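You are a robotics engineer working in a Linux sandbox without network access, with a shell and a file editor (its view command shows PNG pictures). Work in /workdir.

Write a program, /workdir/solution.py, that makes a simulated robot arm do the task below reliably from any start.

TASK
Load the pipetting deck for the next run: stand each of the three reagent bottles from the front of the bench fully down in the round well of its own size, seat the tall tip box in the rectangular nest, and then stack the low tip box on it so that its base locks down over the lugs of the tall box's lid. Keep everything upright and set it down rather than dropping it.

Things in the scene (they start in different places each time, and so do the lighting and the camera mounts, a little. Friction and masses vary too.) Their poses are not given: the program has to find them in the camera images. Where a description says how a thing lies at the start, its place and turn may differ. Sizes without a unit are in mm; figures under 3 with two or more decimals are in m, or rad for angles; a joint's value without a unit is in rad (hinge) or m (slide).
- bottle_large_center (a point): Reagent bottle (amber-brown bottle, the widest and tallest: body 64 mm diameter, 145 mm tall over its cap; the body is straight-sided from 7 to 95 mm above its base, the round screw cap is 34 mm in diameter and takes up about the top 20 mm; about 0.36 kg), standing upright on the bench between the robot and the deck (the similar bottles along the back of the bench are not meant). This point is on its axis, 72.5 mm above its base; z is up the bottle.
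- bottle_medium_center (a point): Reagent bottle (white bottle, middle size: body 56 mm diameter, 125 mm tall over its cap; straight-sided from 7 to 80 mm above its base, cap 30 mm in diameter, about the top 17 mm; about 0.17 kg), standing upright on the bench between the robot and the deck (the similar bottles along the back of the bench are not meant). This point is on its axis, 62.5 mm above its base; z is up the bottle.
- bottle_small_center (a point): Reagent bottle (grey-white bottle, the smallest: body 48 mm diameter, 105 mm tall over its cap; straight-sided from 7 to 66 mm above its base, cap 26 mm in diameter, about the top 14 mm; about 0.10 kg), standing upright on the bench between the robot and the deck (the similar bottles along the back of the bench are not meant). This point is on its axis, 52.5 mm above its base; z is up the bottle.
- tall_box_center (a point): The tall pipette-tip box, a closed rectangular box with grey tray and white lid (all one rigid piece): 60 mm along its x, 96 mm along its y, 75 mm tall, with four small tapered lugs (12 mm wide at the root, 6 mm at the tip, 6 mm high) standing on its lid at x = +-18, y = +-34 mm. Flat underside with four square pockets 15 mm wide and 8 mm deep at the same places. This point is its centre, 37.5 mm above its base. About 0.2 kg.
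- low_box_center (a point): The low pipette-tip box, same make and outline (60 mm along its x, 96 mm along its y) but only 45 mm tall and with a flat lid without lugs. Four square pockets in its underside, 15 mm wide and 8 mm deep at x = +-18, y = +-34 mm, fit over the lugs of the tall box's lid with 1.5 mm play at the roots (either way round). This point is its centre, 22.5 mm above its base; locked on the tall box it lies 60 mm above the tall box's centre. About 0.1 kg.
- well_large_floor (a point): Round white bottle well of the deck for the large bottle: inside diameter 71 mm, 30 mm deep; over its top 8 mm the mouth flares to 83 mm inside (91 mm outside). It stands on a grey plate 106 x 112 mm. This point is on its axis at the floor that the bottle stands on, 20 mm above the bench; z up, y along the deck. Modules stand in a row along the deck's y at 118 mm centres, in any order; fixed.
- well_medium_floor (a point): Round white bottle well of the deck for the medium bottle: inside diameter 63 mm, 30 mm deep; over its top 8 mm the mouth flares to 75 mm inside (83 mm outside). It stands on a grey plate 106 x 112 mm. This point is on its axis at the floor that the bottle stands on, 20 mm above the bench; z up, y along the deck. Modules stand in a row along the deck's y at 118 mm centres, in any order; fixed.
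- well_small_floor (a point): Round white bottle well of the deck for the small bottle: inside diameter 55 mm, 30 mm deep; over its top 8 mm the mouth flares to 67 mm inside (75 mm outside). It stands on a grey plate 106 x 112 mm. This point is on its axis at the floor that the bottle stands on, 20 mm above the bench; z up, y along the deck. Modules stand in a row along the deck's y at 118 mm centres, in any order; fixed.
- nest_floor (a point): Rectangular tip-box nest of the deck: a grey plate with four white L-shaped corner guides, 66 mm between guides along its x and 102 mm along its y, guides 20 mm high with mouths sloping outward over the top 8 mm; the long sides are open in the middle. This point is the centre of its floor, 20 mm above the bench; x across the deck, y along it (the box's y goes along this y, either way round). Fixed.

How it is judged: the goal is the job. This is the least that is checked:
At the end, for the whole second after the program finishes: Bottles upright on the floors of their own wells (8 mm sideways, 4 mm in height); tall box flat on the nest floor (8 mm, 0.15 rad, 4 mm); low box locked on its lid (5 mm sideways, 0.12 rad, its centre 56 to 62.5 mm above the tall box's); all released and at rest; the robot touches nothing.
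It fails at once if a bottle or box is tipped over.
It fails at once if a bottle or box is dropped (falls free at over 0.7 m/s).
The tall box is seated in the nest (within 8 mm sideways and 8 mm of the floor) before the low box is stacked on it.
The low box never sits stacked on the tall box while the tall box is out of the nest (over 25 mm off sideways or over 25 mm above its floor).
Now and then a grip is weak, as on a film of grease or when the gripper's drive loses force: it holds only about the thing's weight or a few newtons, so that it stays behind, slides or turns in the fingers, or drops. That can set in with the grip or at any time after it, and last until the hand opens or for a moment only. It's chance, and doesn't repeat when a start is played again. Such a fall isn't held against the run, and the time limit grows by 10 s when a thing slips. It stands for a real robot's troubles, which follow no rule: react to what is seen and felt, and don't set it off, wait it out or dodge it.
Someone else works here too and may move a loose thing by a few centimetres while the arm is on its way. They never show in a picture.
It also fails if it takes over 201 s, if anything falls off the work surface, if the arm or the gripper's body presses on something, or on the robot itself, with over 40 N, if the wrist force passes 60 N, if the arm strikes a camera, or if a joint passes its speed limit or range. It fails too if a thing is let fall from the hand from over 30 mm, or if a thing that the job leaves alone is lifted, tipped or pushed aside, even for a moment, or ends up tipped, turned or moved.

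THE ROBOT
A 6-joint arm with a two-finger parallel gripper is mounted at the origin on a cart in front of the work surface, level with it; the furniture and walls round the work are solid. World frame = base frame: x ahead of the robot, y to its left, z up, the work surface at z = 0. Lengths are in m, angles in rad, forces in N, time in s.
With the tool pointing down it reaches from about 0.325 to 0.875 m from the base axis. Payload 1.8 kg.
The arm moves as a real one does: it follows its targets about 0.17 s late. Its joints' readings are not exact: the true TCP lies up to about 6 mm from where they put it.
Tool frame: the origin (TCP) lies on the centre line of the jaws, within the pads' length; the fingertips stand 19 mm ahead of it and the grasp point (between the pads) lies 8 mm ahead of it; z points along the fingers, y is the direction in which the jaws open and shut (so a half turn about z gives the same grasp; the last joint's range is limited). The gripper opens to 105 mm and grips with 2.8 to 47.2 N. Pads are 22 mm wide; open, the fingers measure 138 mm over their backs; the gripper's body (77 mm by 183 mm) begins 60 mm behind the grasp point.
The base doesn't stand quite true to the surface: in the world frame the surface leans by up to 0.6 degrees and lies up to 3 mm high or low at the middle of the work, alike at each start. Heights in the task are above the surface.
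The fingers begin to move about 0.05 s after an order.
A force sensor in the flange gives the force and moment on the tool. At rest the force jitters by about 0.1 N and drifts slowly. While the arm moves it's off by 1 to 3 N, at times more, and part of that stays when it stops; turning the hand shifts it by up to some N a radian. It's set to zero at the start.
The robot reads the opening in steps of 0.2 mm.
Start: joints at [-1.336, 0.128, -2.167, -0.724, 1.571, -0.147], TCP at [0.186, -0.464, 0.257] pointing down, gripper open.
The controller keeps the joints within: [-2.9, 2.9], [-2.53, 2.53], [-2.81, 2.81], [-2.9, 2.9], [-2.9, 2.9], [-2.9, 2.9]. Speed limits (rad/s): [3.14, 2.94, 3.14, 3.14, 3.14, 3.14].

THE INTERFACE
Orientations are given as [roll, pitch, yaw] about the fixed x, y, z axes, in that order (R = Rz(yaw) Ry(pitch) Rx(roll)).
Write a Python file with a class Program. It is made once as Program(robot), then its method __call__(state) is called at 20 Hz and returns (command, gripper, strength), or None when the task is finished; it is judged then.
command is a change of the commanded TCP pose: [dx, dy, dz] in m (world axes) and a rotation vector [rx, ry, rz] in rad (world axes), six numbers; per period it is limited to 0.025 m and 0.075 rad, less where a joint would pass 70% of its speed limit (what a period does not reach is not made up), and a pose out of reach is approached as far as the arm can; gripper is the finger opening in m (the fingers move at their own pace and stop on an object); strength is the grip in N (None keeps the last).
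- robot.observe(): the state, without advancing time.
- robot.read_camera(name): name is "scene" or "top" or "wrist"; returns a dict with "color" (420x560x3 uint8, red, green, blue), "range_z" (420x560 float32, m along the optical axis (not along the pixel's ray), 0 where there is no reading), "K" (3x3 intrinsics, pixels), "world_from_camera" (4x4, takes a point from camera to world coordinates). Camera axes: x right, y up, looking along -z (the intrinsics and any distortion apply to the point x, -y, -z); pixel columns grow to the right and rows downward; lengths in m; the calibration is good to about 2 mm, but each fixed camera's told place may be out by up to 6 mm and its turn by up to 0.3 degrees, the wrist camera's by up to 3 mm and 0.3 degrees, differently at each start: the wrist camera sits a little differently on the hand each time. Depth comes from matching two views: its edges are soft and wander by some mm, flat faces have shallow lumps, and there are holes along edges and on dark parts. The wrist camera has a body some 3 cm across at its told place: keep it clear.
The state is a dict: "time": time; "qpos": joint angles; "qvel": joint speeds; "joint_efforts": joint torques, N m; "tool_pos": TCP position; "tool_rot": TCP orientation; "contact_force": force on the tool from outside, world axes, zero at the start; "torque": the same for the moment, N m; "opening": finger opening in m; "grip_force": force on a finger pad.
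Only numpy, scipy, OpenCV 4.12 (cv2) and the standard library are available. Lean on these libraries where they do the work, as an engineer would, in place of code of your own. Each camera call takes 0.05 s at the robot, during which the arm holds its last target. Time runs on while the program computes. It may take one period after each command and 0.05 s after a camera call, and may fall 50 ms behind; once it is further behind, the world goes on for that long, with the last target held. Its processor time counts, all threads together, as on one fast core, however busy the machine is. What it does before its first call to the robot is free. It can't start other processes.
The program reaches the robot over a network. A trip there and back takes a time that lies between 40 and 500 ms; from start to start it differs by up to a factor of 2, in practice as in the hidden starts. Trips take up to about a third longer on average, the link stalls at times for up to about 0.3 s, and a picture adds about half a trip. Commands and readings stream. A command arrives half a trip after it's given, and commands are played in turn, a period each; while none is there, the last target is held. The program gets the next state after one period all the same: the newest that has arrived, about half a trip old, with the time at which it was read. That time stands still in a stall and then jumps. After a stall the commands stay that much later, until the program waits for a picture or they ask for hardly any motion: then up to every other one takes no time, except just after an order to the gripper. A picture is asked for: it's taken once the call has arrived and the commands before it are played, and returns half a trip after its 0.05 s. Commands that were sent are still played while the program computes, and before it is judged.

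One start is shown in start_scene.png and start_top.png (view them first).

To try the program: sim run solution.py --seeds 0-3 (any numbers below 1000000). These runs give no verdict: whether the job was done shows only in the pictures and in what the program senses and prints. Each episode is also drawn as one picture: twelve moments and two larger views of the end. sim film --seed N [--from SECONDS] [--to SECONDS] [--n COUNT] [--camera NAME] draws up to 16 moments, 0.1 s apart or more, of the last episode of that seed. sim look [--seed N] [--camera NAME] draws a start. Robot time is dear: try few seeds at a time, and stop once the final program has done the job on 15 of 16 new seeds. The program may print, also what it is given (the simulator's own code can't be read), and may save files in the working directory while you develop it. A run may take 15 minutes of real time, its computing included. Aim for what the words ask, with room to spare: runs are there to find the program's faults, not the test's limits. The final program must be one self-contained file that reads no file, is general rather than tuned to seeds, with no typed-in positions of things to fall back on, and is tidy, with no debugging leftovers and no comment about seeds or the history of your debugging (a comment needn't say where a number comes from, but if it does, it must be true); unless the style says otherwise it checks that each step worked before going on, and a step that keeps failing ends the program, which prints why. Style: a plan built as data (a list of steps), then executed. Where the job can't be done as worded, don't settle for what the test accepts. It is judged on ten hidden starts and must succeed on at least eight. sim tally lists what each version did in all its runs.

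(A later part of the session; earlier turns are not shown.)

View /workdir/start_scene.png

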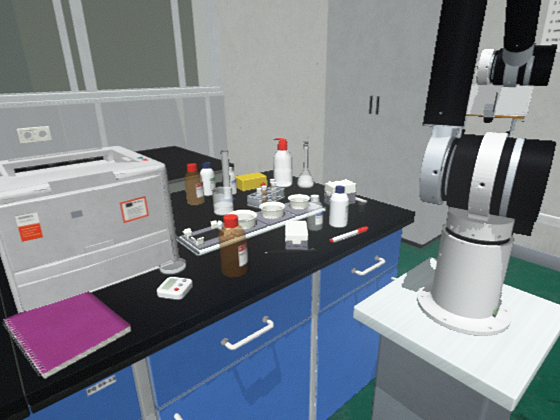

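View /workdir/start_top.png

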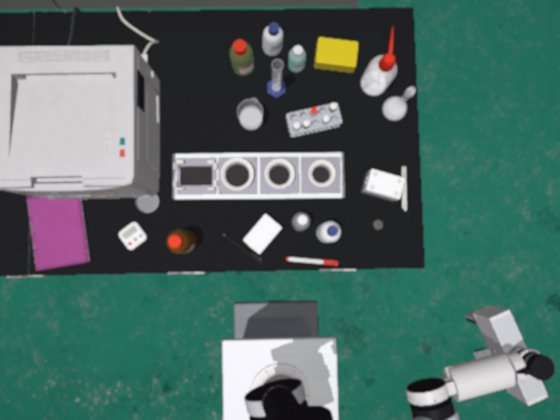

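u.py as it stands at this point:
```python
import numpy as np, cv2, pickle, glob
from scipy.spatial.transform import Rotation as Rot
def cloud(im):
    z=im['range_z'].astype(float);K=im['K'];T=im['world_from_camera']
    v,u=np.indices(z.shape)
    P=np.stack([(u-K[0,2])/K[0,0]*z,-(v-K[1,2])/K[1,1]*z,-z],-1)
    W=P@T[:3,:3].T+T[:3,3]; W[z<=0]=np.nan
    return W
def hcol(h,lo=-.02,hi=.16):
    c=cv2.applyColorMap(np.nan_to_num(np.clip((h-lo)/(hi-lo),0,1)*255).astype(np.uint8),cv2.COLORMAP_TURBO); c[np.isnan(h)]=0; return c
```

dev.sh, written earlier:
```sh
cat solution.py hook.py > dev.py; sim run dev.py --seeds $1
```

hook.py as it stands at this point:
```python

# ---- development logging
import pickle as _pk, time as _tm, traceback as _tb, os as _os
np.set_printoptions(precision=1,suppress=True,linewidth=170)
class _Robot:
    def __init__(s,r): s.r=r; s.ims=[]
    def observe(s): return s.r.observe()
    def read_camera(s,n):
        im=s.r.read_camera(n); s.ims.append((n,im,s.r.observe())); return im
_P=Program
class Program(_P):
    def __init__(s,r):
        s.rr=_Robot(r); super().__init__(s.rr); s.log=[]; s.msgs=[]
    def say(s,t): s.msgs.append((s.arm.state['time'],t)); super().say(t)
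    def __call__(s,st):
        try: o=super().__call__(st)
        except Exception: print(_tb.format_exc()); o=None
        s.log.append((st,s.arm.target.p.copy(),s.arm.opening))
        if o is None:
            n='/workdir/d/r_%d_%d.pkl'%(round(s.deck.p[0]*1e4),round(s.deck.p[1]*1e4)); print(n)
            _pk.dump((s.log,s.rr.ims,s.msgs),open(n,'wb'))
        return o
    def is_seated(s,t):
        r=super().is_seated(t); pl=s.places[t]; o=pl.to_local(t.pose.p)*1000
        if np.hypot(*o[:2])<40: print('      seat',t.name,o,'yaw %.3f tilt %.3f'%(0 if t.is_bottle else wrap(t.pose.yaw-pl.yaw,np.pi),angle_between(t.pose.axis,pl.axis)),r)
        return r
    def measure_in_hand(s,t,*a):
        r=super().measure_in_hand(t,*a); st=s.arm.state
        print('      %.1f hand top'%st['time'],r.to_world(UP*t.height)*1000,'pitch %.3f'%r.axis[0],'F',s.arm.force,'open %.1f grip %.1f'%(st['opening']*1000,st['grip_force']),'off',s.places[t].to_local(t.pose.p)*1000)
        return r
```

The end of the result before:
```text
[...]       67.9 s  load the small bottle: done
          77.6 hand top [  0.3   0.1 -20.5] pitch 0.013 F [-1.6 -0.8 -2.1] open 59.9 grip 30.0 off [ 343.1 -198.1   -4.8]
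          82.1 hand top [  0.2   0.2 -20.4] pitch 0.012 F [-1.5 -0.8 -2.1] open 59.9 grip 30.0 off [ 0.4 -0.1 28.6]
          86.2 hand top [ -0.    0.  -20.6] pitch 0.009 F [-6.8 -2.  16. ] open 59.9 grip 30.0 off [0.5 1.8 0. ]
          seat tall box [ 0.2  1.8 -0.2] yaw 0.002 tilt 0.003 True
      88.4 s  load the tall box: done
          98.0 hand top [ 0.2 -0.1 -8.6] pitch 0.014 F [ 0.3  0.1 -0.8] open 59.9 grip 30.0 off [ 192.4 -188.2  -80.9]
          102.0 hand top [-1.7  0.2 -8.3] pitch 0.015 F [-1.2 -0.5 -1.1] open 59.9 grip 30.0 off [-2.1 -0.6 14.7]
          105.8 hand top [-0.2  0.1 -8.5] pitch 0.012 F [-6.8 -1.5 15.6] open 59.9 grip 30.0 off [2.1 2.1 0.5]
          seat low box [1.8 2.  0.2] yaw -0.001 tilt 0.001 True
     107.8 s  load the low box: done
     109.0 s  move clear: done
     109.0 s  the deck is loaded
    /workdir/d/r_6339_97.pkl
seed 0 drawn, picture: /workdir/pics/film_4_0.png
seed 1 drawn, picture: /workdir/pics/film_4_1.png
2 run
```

```bash
cd /workdir; ls -la d; rm d/r_*; python3 - <<'E'
s=open('hook.py').read()
s=s.replace("n='/workdir/d/r_%d_%d.pkl'","n='/workdir/d/r_%d_%d'").replace("_pk.dump((s.log,s.rr.ims,s.msgs),open(n,'wb'))","""_os.makedirs(n,exist_ok=True); _pk.dump((s.log,s.msgs,s.arm.jaw_offset),open(n+'/log.pkl','wb'))
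            for i,x in enumerate(s.rr.ims): _pk.dump(x,open(n+'/%03d_%05.1f.pkl'%(i,x[2]['time']),'wb'))""")
open('hook.py','w').write(s)
E
df -h . | tail -1; sh dev.sh 2-4
```

View /workdir/pics/film_4_1.png

```text
total 170164
drwxr-xr-x 2 agent agent     4096 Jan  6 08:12 .
drwxr-xr-x 4 agent agent     4096 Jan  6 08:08 ..
-rw-r--r-- 1 agent agent  4941151 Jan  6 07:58 p0_1799222305733.pkl
-rw-r--r-- 1 agent agent 35075272 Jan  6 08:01 p1.pkl
-rw-r--r-- 1 agent agent 67108864 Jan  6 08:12 r_6339_97.pkl
-rw-r--r-- 1 agent agent 67108864 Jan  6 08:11 r_6387_-378.pkl
/dev/vda        252G  1.8G   80G   3% /
seed 2: ran (117.11 s, 5.4 s of it while the program computed)
  peaks (forces smoothed over 0.04 s; joint_speed as a share of its limit): {'wrist_N': 13.6, 'joint_speed': 0.31}; upsets: ['bottle_large was moved 19 mm at 13.6 s']
  printed:
       0.0 s  read the layout: done
       5.6 s  measure the deck: try 1 failed, the module is neither a well nor the nest
      12.0 s  measure the deck: done
          21.1 hand top [ 0.4  0.1 -0.5] pitch 0.012 F [-0.8 -0.7 -4. ] open 32.0 grip 29.9 off [-270.2 -145.3  -10.5]
          24.8 hand top [ 0.2  0.1 -0.6] pitch 0.011 F [-0.8 -1.  -3.7] open 32.0 grip 29.9 off [ 1.7 -0.9 38.7]
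          29.6 hand top [ 0.5 -0.  -0.8] pitch 0.012 F [-3.8 -0.4  9.8] open 32.0 grip 29.8 off [ 1.1  2.6 -0.5]
          seat large bottle [ 0.6  0.4 -0.5] yaw 0.000 tilt 0.000 True
      31.2 s  load the large bottle: done
          39.5 hand top [-0.1 -0.1 14. ] pitch 0.010 F [-0.9 -0.3  0.6] open 26.7 grip 8.6 off [ 437.5 -153.9  -19.3]
      42.5 s  load the medium bottle: try 1 failed, it slides in the fingers
          50.0 hand top [-0.8 -0.   2.9] pitch 0.010 F [-0.5 -0.8 -1.6] open 27.7 grip 30.0 off [ 437.7 -154.4   -8.2]
          54.7 hand top [-0.4  0.   3. ] pitch 0.011 F [-0.4 -0.8 -1.3] open 27.7 grip 30.0 off [ 0.8 -1.3 38.3]
          58.7 hand top [-0.7 -0.2  2.2] pitch 0.010 F [-3.  -1.1 10. ] open 27.7 grip 30.1 off [ 0.4  2.4 -0.2]
          seat medium bottle [ 1.   0.7 -0.3] yaw 0.000 tilt 0.000 True
      60.4 s  load the medium bottle: done
          69.8 hand top [-0.5 -0.1  5.7] pitch 0.010 F [-0.7 -0.8 -0.9] open 23.5 grip 30.0 off [ 376.  -126.7   -7.6]
          73.9 hand top [-0.6 -0.1  5.9] pitch 0.013 F [-0.5 -0.5 -0.4] open 23.5 grip 30.0 off [ 0.4 -1.4 38.1]
          78.0 hand top [-0.4 -0.   5.2] pitch 0.009 F [-3.2 -0.4 10.5] open 23.5 grip 30.2 off [ 0.8  1.8 -0.3]
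          seat small bottle [ 0.8  0.3 -0.3] yaw 0.000 tilt 0.000 True
      79.7 s  load the small bottle: done
          88.5 hand top [  0.6  -0.1 -20.5] pitch 0.008 F [-0.  -0.6 -1.7] open 59.9 grip 30.0 off [-269.2 -229.4   -8.3]
          92.9 hand top [  1.   -0.  -20.6] pitch 0.007 F [-0.3 -0.7 -1.7] open 59.9 grip 30.0 off [ 0.7 -0.1 28.4]
          96.4 hand top [  0.8  -0.2 -20.5] pitch 0.011 F [-3.7  0.3 13.7] open 59.9 grip 30.0 off [0.2 1.7 0.1]
          seat tall box [-0.2  0.9 -0.1] yaw 0.006 tilt 0.001 True
      98.4 s  load the tall box: done
          106.5 hand top [-0.2 -0.2 -8. ] pitch 0.012 F [-0.2 -0.  -0.7] open 59.9 grip 30.0 off [-134.4 -180.5  -83.3]
          109.7 hand top [ 0.5  0.2 -7.2] pitch 0.013 F [-0.7 -0.6 -0.4] open 59.9 grip 30.0 off [ 0.9 -1.1 13.6]
          112.7 hand top [ 0.5 -0.  -7.8] pitch 0.014 F [-3.7  0.6 12.2] open 59.9 grip 30.0 off [0.9 1.9 0.4]
          seat low box [0.6 1.3 0.2] yaw 0.004 tilt 0.001 True
     114.4 s  load the low box: done
     115.6 s  move clear: done
     115.6 s  the deck is loaded
    /workdir/d/r_6265_272
seed 3: ran (126.55 s, 4.92 s of it while the program computed)
  peaks (forces smoothed over 0.04 s; joint_speed as a share of its limit): {'wrist_N': 19.59, 'joint_speed': 0.55}; upsets: ['bottle_large was moved 25 mm at 8.4 s']
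  printed:
       0.0 s  read the layout: done
       9.3 s  measure the deck: done
          17.9 hand top [ 0.8 -0.  -0.4] pitch 0.014 F [ 0.3 -0.7 -4.6] open 32.0 grip 29.9 off [-206.7 -198.3  -10. ]
          21.3 hand top [ 0.8  0.  -0.4] pitch 0.014 F [ 0.1 -0.2 -5. ] open 32.0 grip 29.9 off [ 0.5  0.7 39.6]
          26.1 hand top [ 0.5 -0.  -0.7] pitch 0.014 F [-3.2 -0.8  9.4] open 32.0 grip 29.8 off [ 0.6  2.7 -0.3]
          seat large bottle [ 0.6  1.6 -0.4] yaw 0.000 tilt 0.000 True
      27.9 s  load the large bottle: done
      35.3 s  load the medium bottle: try 1 failed, it slipped out of the fingers
          42.7 hand top [-0.1  0.2  2.5] pitch 0.014 F [-0.  -0.4 -1.5] open 27.3 grip 29.9 off [-129.3 -160.7   -8.4]
          45.5 hand top [-0.3 -0.   3. ] pitch 0.013 F [ 0.3 -0.4 -1.3] open 27.3 grip 29.9 off [ 0.7 -1.1 38. ]
          49.5 hand top [-0.  -0.2  2.4] pitch 0.015 F [-1.5  0.3 10. ] open 27.3 grip 30.4 off [ 1.1  2.4 -0.1]
          seat medium bottle [ 0.8  1.2 -0.1] yaw 0.000 tilt 0.000 True
      51.2 s  load the medium bottle: done
          59.2 hand top [-0.  -0.   5.1] pitch 0.011 F [ 0.8 -0.6 -1.6] open 23.5 grip 30.0 off [ 540.5 -131.8   -5.8]
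          64.9 hand top [-0.5 -0.1  5. ] pitch 0.013 F [ 0.3 -0.7 -0.9] open 23.5 grip 30.0 off [-1.5 -0.3 38.6]
          68.9 hand top [-0.5  0.   5.1] pitch 0.013 F [-2.3 -0.4 11.6] open 23.5 grip 30.1 off [ 0.7  2.1 -0.1]
          seat small bottle [ 1.   1.4 -0.2] yaw 0.000 tilt 0.000 True
      70.5 s  load the small bottle: done
          84.6 hand top [  1.    0.1 -20.5] pitch 0.006 F [-1.7  0.3 -1.9] open 59.9 grip 30.0 off [ 145.2 -157.4   -6.4]
          88.2 hand top [  0.9   0.5 -19.9] pitch 0.006 F [ 0.2 -0.  -2.1] open 59.9 grip 30.0 off [-0.2 -1.2 27.7]
          92.5 hand top [  1.3   0.  -20.7] pitch 0.012 F [-5.2  0.6 16.1] open 59.9 grip 29.9 off [0.5 2.2 0.6]
          seat tall box [-0.   2.5  0. ] yaw 0.005 tilt 0.003 True
      94.4 s  load the tall box: done
          103.7 hand top [-0.3 -0.3  4. ] pitch 0.010 F [ 0.9 -0.4  0.2] open 60.1 grip 2.2 off [-184.1 -162.5  -94.9]
     106.5 s  load the low box: try 1 failed, it slides in the fingers
          115.1 hand top [-0.3 -0.3 -8.8] pitch 0.012 F [ 0.8  0.  -1. ] open 59.9 grip 30.0 off [-184.1 -162.8  -82.2]
          118.9 hand top [-0.2  0.3 -8.4] pitch 0.013 F [ 0.5 -0.1 -1.2] open 59.9 grip 30.0 off [ 0.4 -1.1 14.1]
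          122.3 hand top [-0.2  0.  -8.6] pitch 0.014 F [-3.7  0.4 13. ] open 59.9 grip 30.0 off [0.2 2.  0.4]
          seat low box [-0.3  1.9  0.2] yaw 0.003 tilt 0.001 True
     124.0 s  load the low box: done
     125.1 s  move clear: done
     125.1 s  the deck is loaded
    /workdir/d/r_6232_282
seed 4: ran (105.22 s, 2.94 s of it while the program computed)
  peaks (forces smoothed over 0.04 s; joint_speed as a share of its limit): {'wrist_N': 13.87, 'joint_speed': 0.39}
  printed:
       0.0 s  read the layout: done
       8.7 s  measure the deck: done
          17.0 hand top [-0.4  0.1 -0.7] pitch 0.012 F [-0.9  1.9 -3.4] open 32.2 grip 30.0 off [ 144.1 -152.9   -6.3]
          20.0 hand top [-0.7  0.1 -0.7] pitch 0.012 F [-0.6  2.  -3.1] open 32.2 grip 30.0 off [ 0.4  0.5 39.4]
          24.9 hand top [-0.5 -0.  -1. ] pitch 0.013 F [-4.7  2.5 11. ] open 32.2 grip 30.0 off [1.5 2.8 0.8]
          seat large bottle [1.5 1.8 0.4] yaw 0.000 tilt 0.000 True
      26.5 s  load the large bottle: done
          35.2 hand top [-0.6  0.2  2.3] pitch 0.012 F [-0.7  1.8 -1.7] open 28.1 grip 30.0 off [-414.1 -250.4   -9.4]
          41.2 hand top [-0.6 -0.2  2. ] pitch 0.013 F [-0.3  1.5 -1. ] open 28.1 grip 30.0 off [ 0.6  0.3 38.7]
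          45.0 hand top [-0.7 -0.1  2.1] pitch 0.014 F [-3.6  2.  11.1] open 28.1 grip 30.0 off [0.9 2.2 1. ]
          seat medium bottle [1.  1.  0.6] yaw 0.000 tilt 0.000 True
      46.6 s  load the medium bottle: done
          54.5 hand top [-0.4 -0.   5. ] pitch 0.011 F [-0.5  1.8 -1.4] open 24.1 grip 29.7 off [ 178.9 -123.9   -6.5]
          57.6 hand top [-0.5  0.   5.9] pitch 0.012 F [-0.5  1.8 -1.1] open 24.1 grip 29.7 off [ 0.1 -1.  37.7]
          61.5 hand top [-0.4  0.   5. ] pitch 0.012 F [-4.   2.1 10.8] open 24.1 grip 30.0 off [0.7 2.  0.8]
          seat small bottle [1.1 0.9 0.5] yaw 0.000 tilt 0.000 True
      63.2 s  load the small bottle: done
          73.4 hand top [  1.1   0.2 -21.1] pitch 0.005 F [ 5.7 -1.  -2.3] open 59.9 grip 30.0 off [  68.9 -208.3   -4.4]
          77.7 hand top [  1.2   0.7 -20.3] pitch 0.003 F [-0.9  1.5 -2.2] open 59.9 grip 30.0 off [ 0.8 -1.5 27.2]
          81.2 hand top [  1.1   0.2 -21. ] pitch 0.008 F [-4.7  1.1 13.1] open 59.9 grip 29.9 off [-0.3  2.   1.8]
          seat tall box [-0.7  2.1  0.8] yaw 0.002 tilt 0.003 True
      82.9 s  load the tall box: done
          92.2 hand top [ 0.9 -0.4 -8.3] pitch 0.012 F [ 0.4  4.4 -1.2] open 59.9 grip 30.0 off [ 599.  -192.5  -80.9]
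          98.0 hand top [ 0.9 -0.1 -8.1] pitch 0.012 F [-0.5  1.6 -1.1] open 59.9 grip 30.0 off [ 0.1 -1.9 13.5]
          101.0 hand top [ 0.8 -0.  -8.2] pitch 0.010 F [-4.1  0.8 13. ] open 59.9 grip 30.0 off [0.4 1.8 0.7]
          seat low box [-0.2  1.5  0.2] yaw -0.001 tilt 0.001 True
     102.7 s  load the low box: done
     103.8 s  move clear: done
     103.8 s  the deck is loaded
    /workdir/d/r_6512_512
seed 2 drawn, picture: /workdir/pics/film_7_2.png
seed 3 drawn, picture: /workdir/pics/film_7_3.png
seed 4 drawn, picture: /workdir/pics/film_7_4.png
3 run
```

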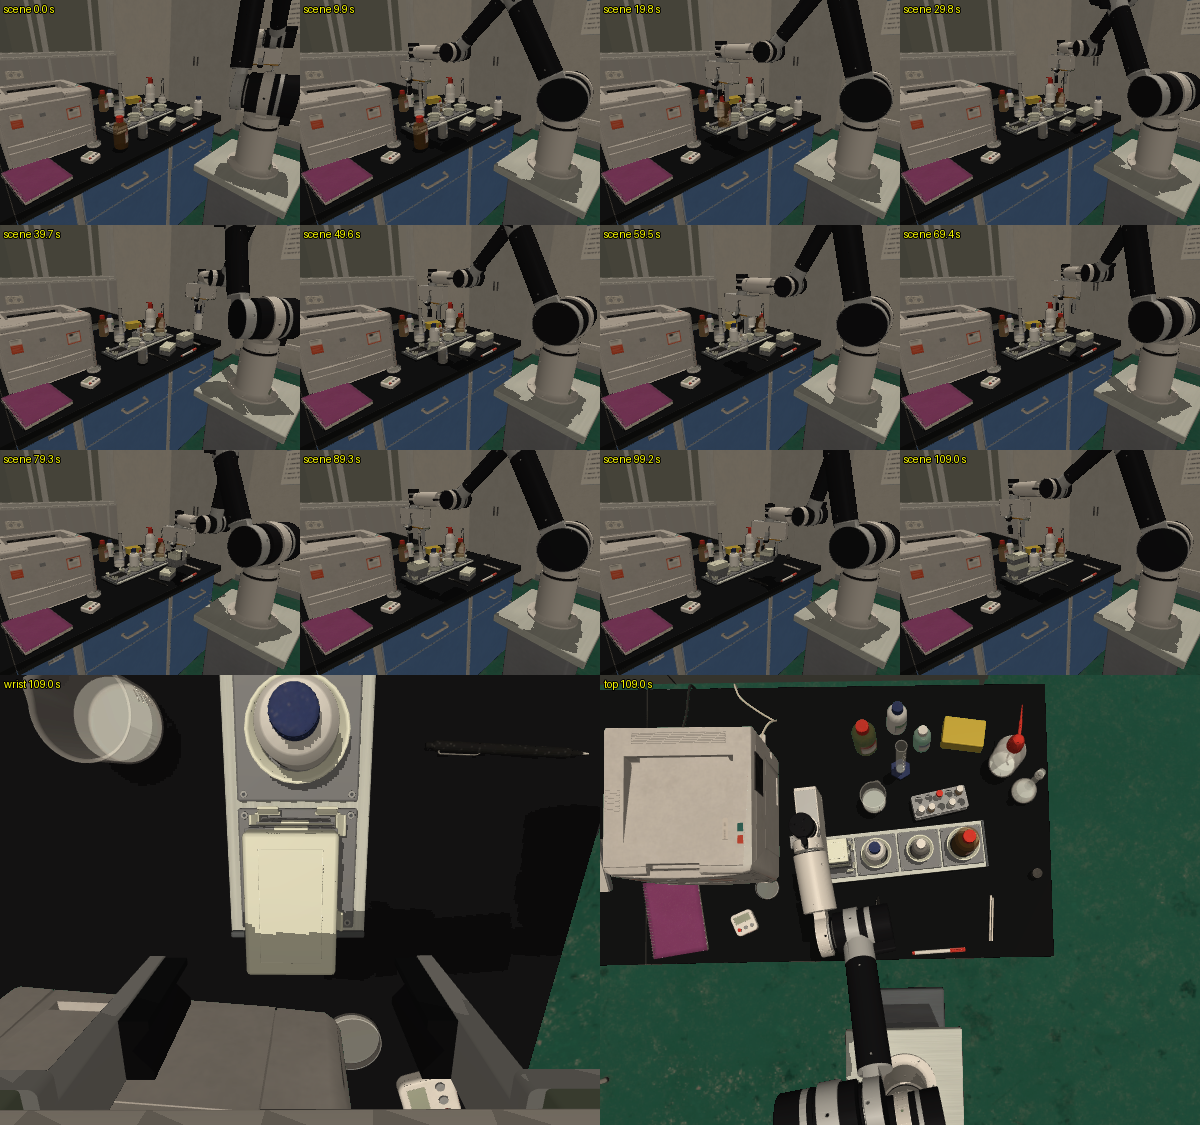

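```bash
cd /workdir; cat > tr.py <<'E'
import pickle,sys,numpy as np
np.set_printoptions(precision=1,suppress=True,linewidth=170)
log,msgs,jo=pickle.load(open(sys.argv[1]+'/log.pkl','rb'))
k=int(sys.argv[4]) if len(sys.argv)>4 else 1
for st,p,o in log[::k]:
    if float(sys.argv[2])<st['time']<float(sys.argv[3]): print('%.2f'%st['time'],'tgt',p*1000,'err',(st['tool_pos']-p)*1000,'F',st['contact_force'],'op %.1f/%.0f g %.1f'%(st['opening']*1000,o*1000,st['grip_force']))
E
python3 tr.py d/r_6265_272 37 43 2; echo; python3 tr.py d/r_6232_282 33.5 35.5 2;echo; python3 tr.py d/r_6232_282 101.8 104 2; echo;  python3 tr.py d/r_6232_282 118 123.5 2
cat > t3.py <<'E'
import pickle,glob,numpy as np,solution as S
from u import *
np.set_printoptions(precision=1,suppress=True,linewidth=170)
for d in sorted(glob.glob('d/r_*')):
  fs=sorted(glob.glob(d+'/0*')); deck=S.find_deck(S.bench_heights(pickle.load(open(fs[1],'rb'))[1]))
  for f in fs[2:8]:
    n,im,st=pickle.load(open(f,'rb')); tool=S.tool_pose(st); v=S.View(im); v.remove_hand(tool,.105)
    L=S.upright([*tool.p[:2],.02],deck.yaw).to_local(v.cloud); L=L[(abs(L[:,0])<.075)&(abs(L[:,1])<.06)]; L[:,2]-=np.median(L[:,2])
    if (abs(L[:,2]-.03)<.004).sum()<300 and st['tool_pos'][0]>.58:
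        g=L[abs(L[:,2]-.02)<.004]; print(f,len(g),np.percentile(g[:,:2],[2,98],axis=0).ravel()*1000,deck.yaw)
E
python3 t3.py
```

```text
37.10 tgt [ 443.8 -339.4  124.4] err [ 0.4 -0.4  1.2] F [-1.  -1.1  0.4] op 65.9/66 g 0.0
37.20 tgt [ 443.8 -339.4  124.4] err [ 0.2 -0.5  1.2] F [-1. -1. -0.] op 65.9/66 g 0.0
37.30 tgt [ 443.8 -339.4  124.4] err [ 0.3 -0.5  1.2] F [-0.7 -1.1  0.2] op 65.9/66 g 0.0
37.39 tgt [ 443.8 -339.4  124.4] err [ 0.2 -0.5  1.2] F [-0.7 -0.7  0.4] op 65.9/66 g 0.0
37.50 tgt [ 443.8 -339.4  124.4] err [ 0.3 -0.5  1.2] F [-0.6 -1.   0.2] op 65.9/66 g 0.0
37.60 tgt [ 443.8 -339.4  124.4] err [ 0.2 -0.6  1.2] F [-0.5 -0.9 -0.1] op 65.9/66 g 0.0
37.70 tgt [ 443.8 -339.4  124.4] err [ 0.2 -0.5  0.7] F [-0.6 -1.1  0.2] op 65.9/0 g 0.0
38.12 tgt [ 443.8 -339.4  124.4] err [ 0.1 -0.4  0.4] F [-0.4 -0.5 -0.4] op 65.9/0 g 0.0
38.22 tgt [ 443.8 -339.4  124.4] err [ 0.1 -0.4  0.4] F [-0.7 -1.2  0.2] op 62.9/0 g 0.0
38.32 tgt [ 443.8 -339.4  124.4] err [ 0.1 -0.4  0.4] F [-0.7 -0.8  0.4] op 46.8/0 g 0.0
38.42 tgt [ 443.8 -339.4  124.4] err [ 0.1 -0.4  0.4] F [-0.  -0.4  0.2] op 28.1/0 g 18.8
38.52 tgt [ 443.8 -339.4  124.4] err [ 0.1 -0.4  0.4] F [-0.9 -0.9  0.6] op 27.7/0 g 29.9
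38.62 tgt [ 443.8 -339.4  126.1] err [ 0.1 -0.4 -1.3] F [-0.4 -1.   1.6] op 28.1/0 g 11.9
38.72 tgt [ 443.8 -339.4  130.4] err [ 0.1 -0.4 -5.6] F [-0.5 -1.2  1.3] op 28.3/0 g 8.6
38.81 tgt [ 443.8 -339.4  134.6] err [ 0.1 -0.4 -9.8] F [-0.2 -0.7  1.3] op 28.3/0 g 8.6
38.92 tgt [ 443.8 -339.4  136.4] err [  0.1  -0.4 -11.6] F [-0.2 -0.8  0.6] op 28.3/0 g 8.6
39.02 tgt [ 443.8 -339.4  136.4] err [ -0.8   0.6 -10.5] F [-0.4 -1.  -0.7] op 28.1/0 g 8.6
39.12 tgt [ 443.8 -339.4  136.4] err [-1.3  1.  -5.8] F [-0.  -1.3 -1. ] op 27.9/0 g 8.6
39.21 tgt [ 443.8 -339.4  136.4] err [-1.3  1.  -1.9] F [-1.  -0.8 -0.3] op 27.5/0 g 8.6
39.32 tgt [ 443.8 -339.4  136.4] err [-1.4  1.1 -0.8] F [-0.6 -0.9 -0.1] op 27.1/0 g 8.6
39.73 tgt [ 443.8 -339.4  136.4] err [-0.  -0.3  0.6] F [-1.2 -0.7  1. ] op 26.3/0 g 8.6
39.83 tgt [ 443.8 -339.4  136. ] err [ 0.1 -0.4  1.1] F [-0.9 -0.3  0.5] op 26.1/0 g 8.6
39.93 tgt [ 443.8 -339.4  135.2] err [ 0.1 -0.4  2. ] F [-1.1 -0.5  0.6] op 26.1/0 g 8.6
40.03 tgt [ 443.8 -339.4  134.4] err [ 0.  -0.7  2.8] F [-1.  -0.5  0.9] op 26.1/0 g 8.6
40.12 tgt [ 443.8 -339.4  133.6] err [-0.2 -1.1  3.7] F [-0.7 -0.3  1.6] op 26.1/0 g 8.6
40.23 tgt [ 443.8 -339.4  132.8] err [-0.2 -1.1  4.5] F [-0.7 -0.4  1.7] op 26.1/0 g 8.6
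40.33 tgt [ 443.8 -339.4  132. ] err [-0.2 -1.1  5.3] F [-0.4 -0.2  1.8] op 26.1/0 g 8.6
40.38 tgt [ 443.8 -339.4  132. ] err [-0.2 -1.1  5.3] F [-0.6 -0.3  1.7] op 26.1/0 g 8.6
40.53 tgt [ 443.8 -339.4  131.6] err [ 0.4 -1.7  5.3] F [-1.4 -0.9  3. ] op 26.1/0 g 8.6
40.63 tgt [ 443.8 -339.4  130.8] err [ 0.3 -1.6  4.2] F [-0.9 -0.8  0.6] op 27.1/0 g 8.5
40.73 tgt [ 443.8 -339.4  130. ] err [ 0.1 -1.4  3.6] F [-0.3 -0.4  0.6] op 27.5/0 g 8.6
40.83 tgt [ 443.8 -339.4  129.2] err [ 0.4 -1.7  4.2] F [-0.9 -0.7  1. ] op 27.5/0 g 8.6
40.92 tgt [ 443.8 -339.4  128.4] err [ 0.6 -1.9  4.5] F [-0.8 -0.4  1.1] op 27.5/0 g 8.6
41.03 tgt [ 443.8 -339.4  127.6] err [ 0.7 -2.   4.6] F [-1.1 -0.8  1. ] op 27.7/0 g 8.6
41.13 tgt [ 443.8 -339.4  126.8] err [ 0.9 -2.2  4.7] F [-1.  -0.5  1.4] op 27.7/0 g 8.6
41.23 tgt [ 443.8 -339.4  126. ] err [ 0.9 -2.2  4.7] F [-1. -1.  2.] op 27.7/0 g 8.6
41.33 tgt [ 443.8 -339.4  125.2] err [ 0.3 -1.6  4.1] F [-0.  -0.7  1.1] op 27.9/0 g 8.6
41.43 tgt [ 443.8 -339.4  124.4] err [ 0.1 -1.4  3.9] F [ 0.3 -1.   1.5] op 27.9/0 g 8.6
41.53 tgt [ 443.8 -339.4  123.6] err [-0.  -1.3  3.7] F [ 0.3 -1.3  1.2] op 27.9/0 g 8.6
41.63 tgt [ 443.8 -339.4  122.8] err [-0.1 -1.2  3.6] F [ 0.1 -1.2  0.9] op 28.1/0 g 8.6
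41.73 tgt [ 443.8 -339.4  122.4] err [-0.2 -1.1  3.2] F [-0.1 -0.4  1.4] op 28.1/0 g 8.6
41.83 tgt [ 443.8 -339.4  122.4] err [-0.2 -1.   2.3] F [-0.1 -1.2  1. ] op 28.1/0 g 8.6
41.93 tgt [ 443.8 -339.4  122.4] err [-0.3 -1.   1.5] F [-0.3 -0.4  1.3] op 28.1/0 g 8.6
42.03 tgt [ 443.8 -339.4  122.4] err [-0.3 -1.   0.9] F [-0.5 -0.7  0.9] op 28.1/66 g 8.6
42.13 tgt [ 443.8 -339.4  122.4] err [-0.3 -1.   0.8] F [-0.3 -0.5  1.2] op 28.1/66 g 8.6
42.23 tgt [ 443.8 -339.4  122.4] err [-0.4 -0.9  0.8] F [-0.9 -0.6  0.2] op 30.4/66 g 0.0
42.33 tgt [ 443.8 -339.4  122.4] err [-0.4 -0.9  0.7] F [-0.7 -0.7  0.6] op 44.4/66 g 0.0
42.43 tgt [ 443.8 -339.4  122.4] err [-0.4 -0.9  0.7] F [-0.5 -0.7  0.8] op 62.1/66 g 0.0
42.52 tgt [ 443.8 -339.4  123.4] err [-0.4 -0.9 -0.3] F [-0.8 -0.7  0.3] op 65.5/66 g 0.0
42.63 tgt [ 443.8 -339.4  131.2] err [-0.4 -0.9 -8.1] F [-0.7 -0.6  0.4] op 65.9/66 g 0.0
42.73 tgt [ 443.8 -339.4  145.5] err [ -0.4  -0.9 -22.4] F [-0.7 -0.6  0.6] op 65.9/66 g 0.0
42.83 tgt [ 443.8 -339.4  163.8] err [ -0.4  -0.9 -40.8] F [-0.5 -0.4  0.4] op 65.9/66 g 0.0
42.93 tgt [ 443.8 -339.4  183. ] err [ -2.2   0.9 -58.1] F [-0.5 -1.3 -1.3] op 65.9/66 g 0.0

33.55 tgt [464.9 -19.7 128.1] err [ 0.2 -0.8  1.2] F [ 0.4 -0.7  0.2] op 65.9/66 g 0.0
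33.66 tgt [464.9 -19.7 128.1] err [ 0.1 -0.8  0.8] F [ 0.5 -0.2 -0. ] op 65.9/66 g 0.0
34.10 tgt [464.9 -19.7 128.1] err [-0.  -0.8  0.5] F [ 0.2 -0.3 -0. ] op 65.9/0 g 0.0
34.19 tgt [464.9 -19.7 128.1] err [-0.  -0.8  0.5] F [ 0.4 -0.4 -0.1] op 65.9/0 g 0.0
34.30 tgt [464.9 -19.7 128.1] err [-0.  -0.8  0.5] F [ 0.4 -0.5  0.1] op 55.7/0 g 0.0
34.39 tgt [464.9 -19.7 128.1] err [-0.  -0.7  0.5] F [ 0.1 -0.7  0.2] op 39.2/0 g 0.0
34.49 tgt [464.9 -19.7 128.1] err [-0.  -0.7  0.5] F [ 0.2 -0.5 -0.1] op 27.9/0 g 30.0
34.60 tgt [464.9 -19.7 128.1] err [-0.  -0.8  0.5] F [ 0.6 -0.3 -0. ] op 27.9/0 g 30.0
34.69 tgt [464.9 -19.7 129.9] err [-0.  -0.8 -1.2] F [ 0.3 -0.5  0.1] op 27.9/0 g 30.0
34.80 tgt [464.9 -19.7 134.1] err [-0.  -0.8 -5.5] F [-0.  -0.3 -0.1] op 27.9/0 g 30.0
34.89 tgt [464.9 -19.7 138.4] err [-0.  -0.8 -9.7] F [0.4 0.1 0.3] op 27.9/0 g 30.0
34.99 tgt [464.9 -19.7 140.1] err [ -0.1  -0.7 -11.4] F [ 0.5 -0.3 -0.9] op 27.7/0 g 30.0
35.10 tgt [464.9 -19.7 140.1] err [ -2.1  -0.3 -10.1] F [ 0.1 -0.4 -1.8] op 27.5/0 g 30.0
35.19 tgt [464.9 -19.7 140.1] err [-2.8 -0.2 -5.6] F [ 0.1 -0.9 -1.8] op 27.3/0 g 30.0
35.30 tgt [464.9 -19.7 140.1] err [-2.6 -0.3 -1.3] F [-1.3 -1.   3.4] op 25.9/0 g 30.0
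35.39 tgt [464.9 -19.7 143.8] err [ 0.9 -0.9 -1.2] F [-2.1 -0.1 18. ] op 7.6/0 g 8.8
35.49 tgt [464.9 -19.7 154.2] err [  1.4  -1.  -10.8] F [-3.9 -1.2 19.4] op 1.0/0 g 9.8

101.99 tgt [459.3 149.8  38.2] err [-0.1 -0.5  0.5] F [ 0.1 -0.1 -0.1] op 92.1/0 g 0.0
102.09 tgt [459.3 149.8  38.2] err [-0.1 -0.5  0.5] F [ 0.7 -0.1  0. ] op 89.8/0 g 0.0
102.20 tgt [459.3 149.8  38.2] err [-0.1 -0.7  0.5] F [ 0.3 -0.3 -0.2] op 72.8/0 g 0.0
102.29 tgt [459.3 149.8  38.2] err [-0.1 -0.7  0.5] F [ 0.4 -0.   0.2] op 59.9/0 g 30.0
102.39 tgt [459.3 149.8  38.2] err [-0.1 -0.7  0.5] F [ 0.4 -0.2  0. ] op 59.9/0 g 30.0
102.49 tgt [459.3 149.8  40. ] err [-0.1 -0.7 -1.3] F [ 0.6 -0.   0.2] op 59.9/0 g 9.5
102.59 tgt [459.3 149.8  44.2] err [-0.1 -0.7 -5.5] F [ 0.5  0.3 -0.2] op 59.9/0 g 2.3
102.69 tgt [459.3 149.8  48.5] err [-0.1 -0.7 -9.7] F [ 0.6 -0.2 -0. ] op 59.9/0 g 2.2
102.79 tgt [459.3 149.8  50.2] err [ -0.1  -0.7 -11.4] F [ 0.2 -0.3 -1. ] op 59.9/0 g 2.2
102.89 tgt [459.3 149.8  50.2] err [ 0.1 -0.6 -9.3] F [ 0.5 -0.6 -0.7] op 59.9/0 g 2.2
102.99 tgt [459.3 149.8  50.2] err [ 1.4 -0.4 -3.6] F [-0.2 -0.   0.1] op 60.1/0 g 2.2
103.10 tgt [459.3 149.8  50.2] err [ 3.  -0.1  1.6] F [ 0.3 -0.2 -0.2] op 60.1/0 g 2.2
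103.19 tgt [459.3 149.8  50.2] err [ 3.1 -0.1  2.5] F [ 1.3 -0.4 -0.5] op 60.1/0 g 2.2
103.30 tgt [459.3 149.8  50.2] err [ 2.8 -0.2  2.2] F [0.7 0.2 0.1] op 60.1/0 g 2.2
103.39 tgt [459.3 149.8  50.2] err [ 1.7 -0.4  1.7] F [ 0.7 -0.1 -0.2] op 60.1/0 g 2.2
103.81 tgt [459.3 149.8  50.2] err [ 0.3 -0.6  1. ] F [ 0.7 -0.2  0.4] op 59.9/0 g 2.2
103.91 tgt [459.3 149.8  50.2] err [ 0.2 -0.6  0.9] F [ 0.9 -0.4  0.2] op 59.9/0 g 2.2

118.12 tgt [626.8 -32.1 145.4] err [-2.8 -5.   6.8] F [ 0.6 -0.8 -1.3] op 59.9/0 g 30.0
118.23 tgt [626.8 -32.1 145.4] err [-1.3 -5.2  5.4] F [ 0.2 -1.3 -1. ] op 59.9/0 g 30.0
118.33 tgt [626.8 -32.1 145.4] err [-0.9 -3.9  4.1] F [ 0.1 -0.4 -0.2] op 59.9/0 g 30.0
118.42 tgt [626.8 -32.1 145.4] err [-1.4 -2.2  1.2] F [ 0.2 -0.  -0.8] op 59.9/0 g 30.0
118.53 tgt [626.8 -32.1 145.4] err [-1.7 -1.1 -0.4] F [ 0.3 -0.4 -0.9] op 59.9/0 g 30.0
118.62 tgt [626.8 -32.1 145.4] err [-1.2 -0.7 -0.3] F [ 0.6 -0.2 -0.7] op 59.9/0 g 30.0
118.97 tgt [627.4 -32.1 145.4] err [-0.6 -0.5  0.9] F [ 0.7 -0.4 -0.9] op 59.9/0 g 30.0
119.08 tgt [627.4 -32.1 144.2] err [-0.3 -0.6  2.4] F [ 0.6 -0.2 -1. ] op 59.9/0 g 30.0
119.17 tgt [627.4 -32.1 141.4] err [-0.3 -0.6  5.2] F [ 0.4 -0.1 -1.2] op 59.9/0 g 30.0
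119.27 tgt [627.4 -32.1 139.1] err [-0.2 -0.6  7.4] F [ 0.  -0.2 -1.2] op 59.9/0 g 30.0
119.37 tgt [627.4 -32.1 138.8] err [ 0.6 -0.7  7.1] F [ 0.3 -0.  -1.3] op 59.9/0 g 30.0
119.47 tgt [627.4 -32.1 138.8] err [ 1.  -0.8  4.9] F [ 0.5 -0.3 -0.8] op 59.9/0 g 30.0
119.57 tgt [627.4 -32.1 138.8] err [ 1.2 -0.8  2.8] F [ 0.4 -0.2 -1.1] op 59.9/0 g 30.0
119.67 tgt [627.4 -32.1 138.8] err [ 1.4 -0.9  1.8] F [ 0.3 -0.3 -1. ] op 59.9/0 g 30.0
119.77 tgt [627.4 -32.1 138.8] err [ 1.5 -0.9  1.9] F [ 0.4  0.  -1. ] op 59.9/0 g 30.0
119.87 tgt [627.4 -32.1 138.8] err [ 1.6 -0.9  2. ] F [ 0.4 -0.6 -0.9] op 59.9/0 g 30.0
119.97 tgt [627.4 -32.1 138.8] err [ 1.6 -0.9  2. ] F [ 0.4 -0.4 -1. ] op 59.9/0 g 30.0
120.07 tgt [627.4 -32.1 138.8] err [ 1.6 -0.9  2. ] F [ 0.6 -0.2 -0.8] op 59.9/0 g 30.0
120.17 tgt [627.4 -32.1 138.8] err [ 1.6 -0.9  2. ] F [ 0.3 -0.4 -0.9] op 59.9/0 g 30.0
120.27 tgt [627.4 -32.1 138.8] err [ 0.9 -0.8  1.4] F [ 0.1 -0.4 -1. ] op 59.9/0 g 30.0
120.37 tgt [627.4 -32.1 138.8] err [ 0.4 -0.7  0.9] F [ 0.3 -0.4 -1.3] op 59.9/0 g 30.0
120.47 tgt [627.4 -32.1 138.4] err [ 0.3 -0.7  1.2] F [ 0.7 -0.3 -1. ] op 59.9/0 g 30.0
120.57 tgt [627.4 -32.1 137.6] err [ 0.2 -0.7  1.9] F [ 0.5 -0.2 -1.1] op 59.9/0 g 30.0
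120.67 tgt [627.4 -32.1 136.8] err [ 0.1 -0.7  2.7] F [ 0.8 -0.3 -0.7] op 59.9/0 g 30.0
120.78 tgt [627.4 -32.1 136. ] err [ 0.  -0.6  3.4] F [ 0.4  0.3 -1.3] op 59.9/0 g 30.0
120.88 tgt [627.4 -32.1 135.2] err [ 0.4 -0.7  4.7] F [ 0.6 -0.  -1.1] op 59.9/0 g 30.0
120.97 tgt [627.4 -32.1 134.4] err [ 0.5 -0.7  5. ] F [ 0.3 -0.3 -0.9] op 59.9/0 g 30.0
121.07 tgt [627.4 -32.1 133.6] err [ 0.2 -0.7  4.2] F [ 0.5 -0.3 -1.3] op 59.9/0 g 30.0
121.17 tgt [627.4 -32.1 132.8] err [ 0.1 -0.7  3.7] F [-0.1  0.2 -1.6] op 59.9/0 g 30.0
121.27 tgt [627.4 -32.1 132. ] err [ 0.1 -0.6  3.5] F [ 0.2 -0.  -1.3] op 59.9/0 g 30.0
121.38 tgt [627.4 -32.1 131.2] err [ 0.1 -0.7  3.5] F [ 0.4 -0.3 -0.9] op 59.9/0 g 30.0
121.47 tgt [627.4 -32.1 130.4] err [ 0.1 -0.4  3.6] F [ 0.6 -0.2 -1.1] op 59.9/0 g 30.0
121.58 tgt [627.4 -32.1 129.6] err [0.1 0.2 3.5] F [ 0.7 -0.2 -1.2] op 59.9/0 g 30.0
121.67 tgt [627.4 -32.1 128.8] err [0.2 0.2 3.6] F [ 0.7 -0.1 -1.1] op 59.9/0 g 30.0
121.77 tgt [627.4 -32.1 128. ] err [0.4 0.2 3.9] F [-1.   0.3  3.5] op 59.9/0 g 30.0
121.88 tgt [627.4 -32.1 132. ] err [1.  0.1 0. ] F [-2.2  0.4  8.5] op 59.9/0 g 30.0
121.97 tgt [627.4 -32.1 132. ] err [ 1.4 -0.   0. ] F [-3.4  0.5 12.6] op 59.9/0 g 30.0
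122.08 tgt [627.4 -32.1 132. ] err [ 1.6 -0.   0. ] F [-3.6  0.6 13.6] op 59.9/84 g 30.0
122.46 tgt [627.4 -32.1 132. ] err [ 1.6 -0.   0.1] F [-3.7  0.7 13.4] op 59.9/84 g 30.0
122.56 tgt [627.4 -32.1 132. ] err [ 1.2  0.  -0.5] F [-0.4  0.1 -1.7] op 62.9/84 g 0.0
122.65 tgt [627.4 -32.1 132. ] err [ 0.9  0.1 -0.8] F [ 0.2 -0.4  0.2] op 77.4/84 g 0.0
122.75 tgt [627.4 -32.1 132.8] err [ 0.2  0.2 -2.3] F [ 0.4 -0.4  0.3] op 83.2/84 g 0.0
122.85 tgt [627.4 -32.1 139.2] err [-0.2  0.2 -9.1] F [ 0.8 -0.   0. ] op 83.8/84 g 0.0
122.96 tgt [627.4 -32.1 150.6] err [ -0.4   0.3 -20.2] F [ 0.4 -0.5  0.1] op 84.0/84 g 0.0
123.05 tgt [627.4 -32.1 164.3] err [ -0.6   0.3 -32.4] F [ 0.7 -0.4 -0.6] op 84.0/84 g 0.0
123.15 tgt [627.4 -32.1 177.2] err [ -1.9   0.6 -41.3] F [ 0.3 -0.2 -0.5] op 84.0/84 g 0.0
123.24 tgt [627.4 -32.1 186.3] err [ -3.7   0.8 -43.1] F [ 0.1 -0.1 -1.5] op 84.0/84 g 0.0
123.35 tgt [627.4 -32.1 189.6] err [ -2.8   0.7 -31.4] F [ 0.5  0.1 -1.5] op 84.0/84 g 0.0
123.45 tgt [627.4 -32.1 189.6] err [ -2.2   0.6 -17.6] F [ 1.  -0.8 -0.3] op 84.0/84 g 0.0
d/r_6232_282/003_006.2.pkl 997 [-58.7 -40.1  58.   40.3] -1.550796326794896
d/r_6265_272/002_005.6.pkl 196 [-74.  -50.3  59.6  27.3] -1.6507963267948962
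d/r_6265_272/003_007.5.pkl 1005 [-74.3 -51.7  60.8  28.3] -1.6507963267948962
d/r_6512_512/005_008.7.pkl 954 [-58.1 -40.6  57.7  41. ] -1.6507963267948962
```

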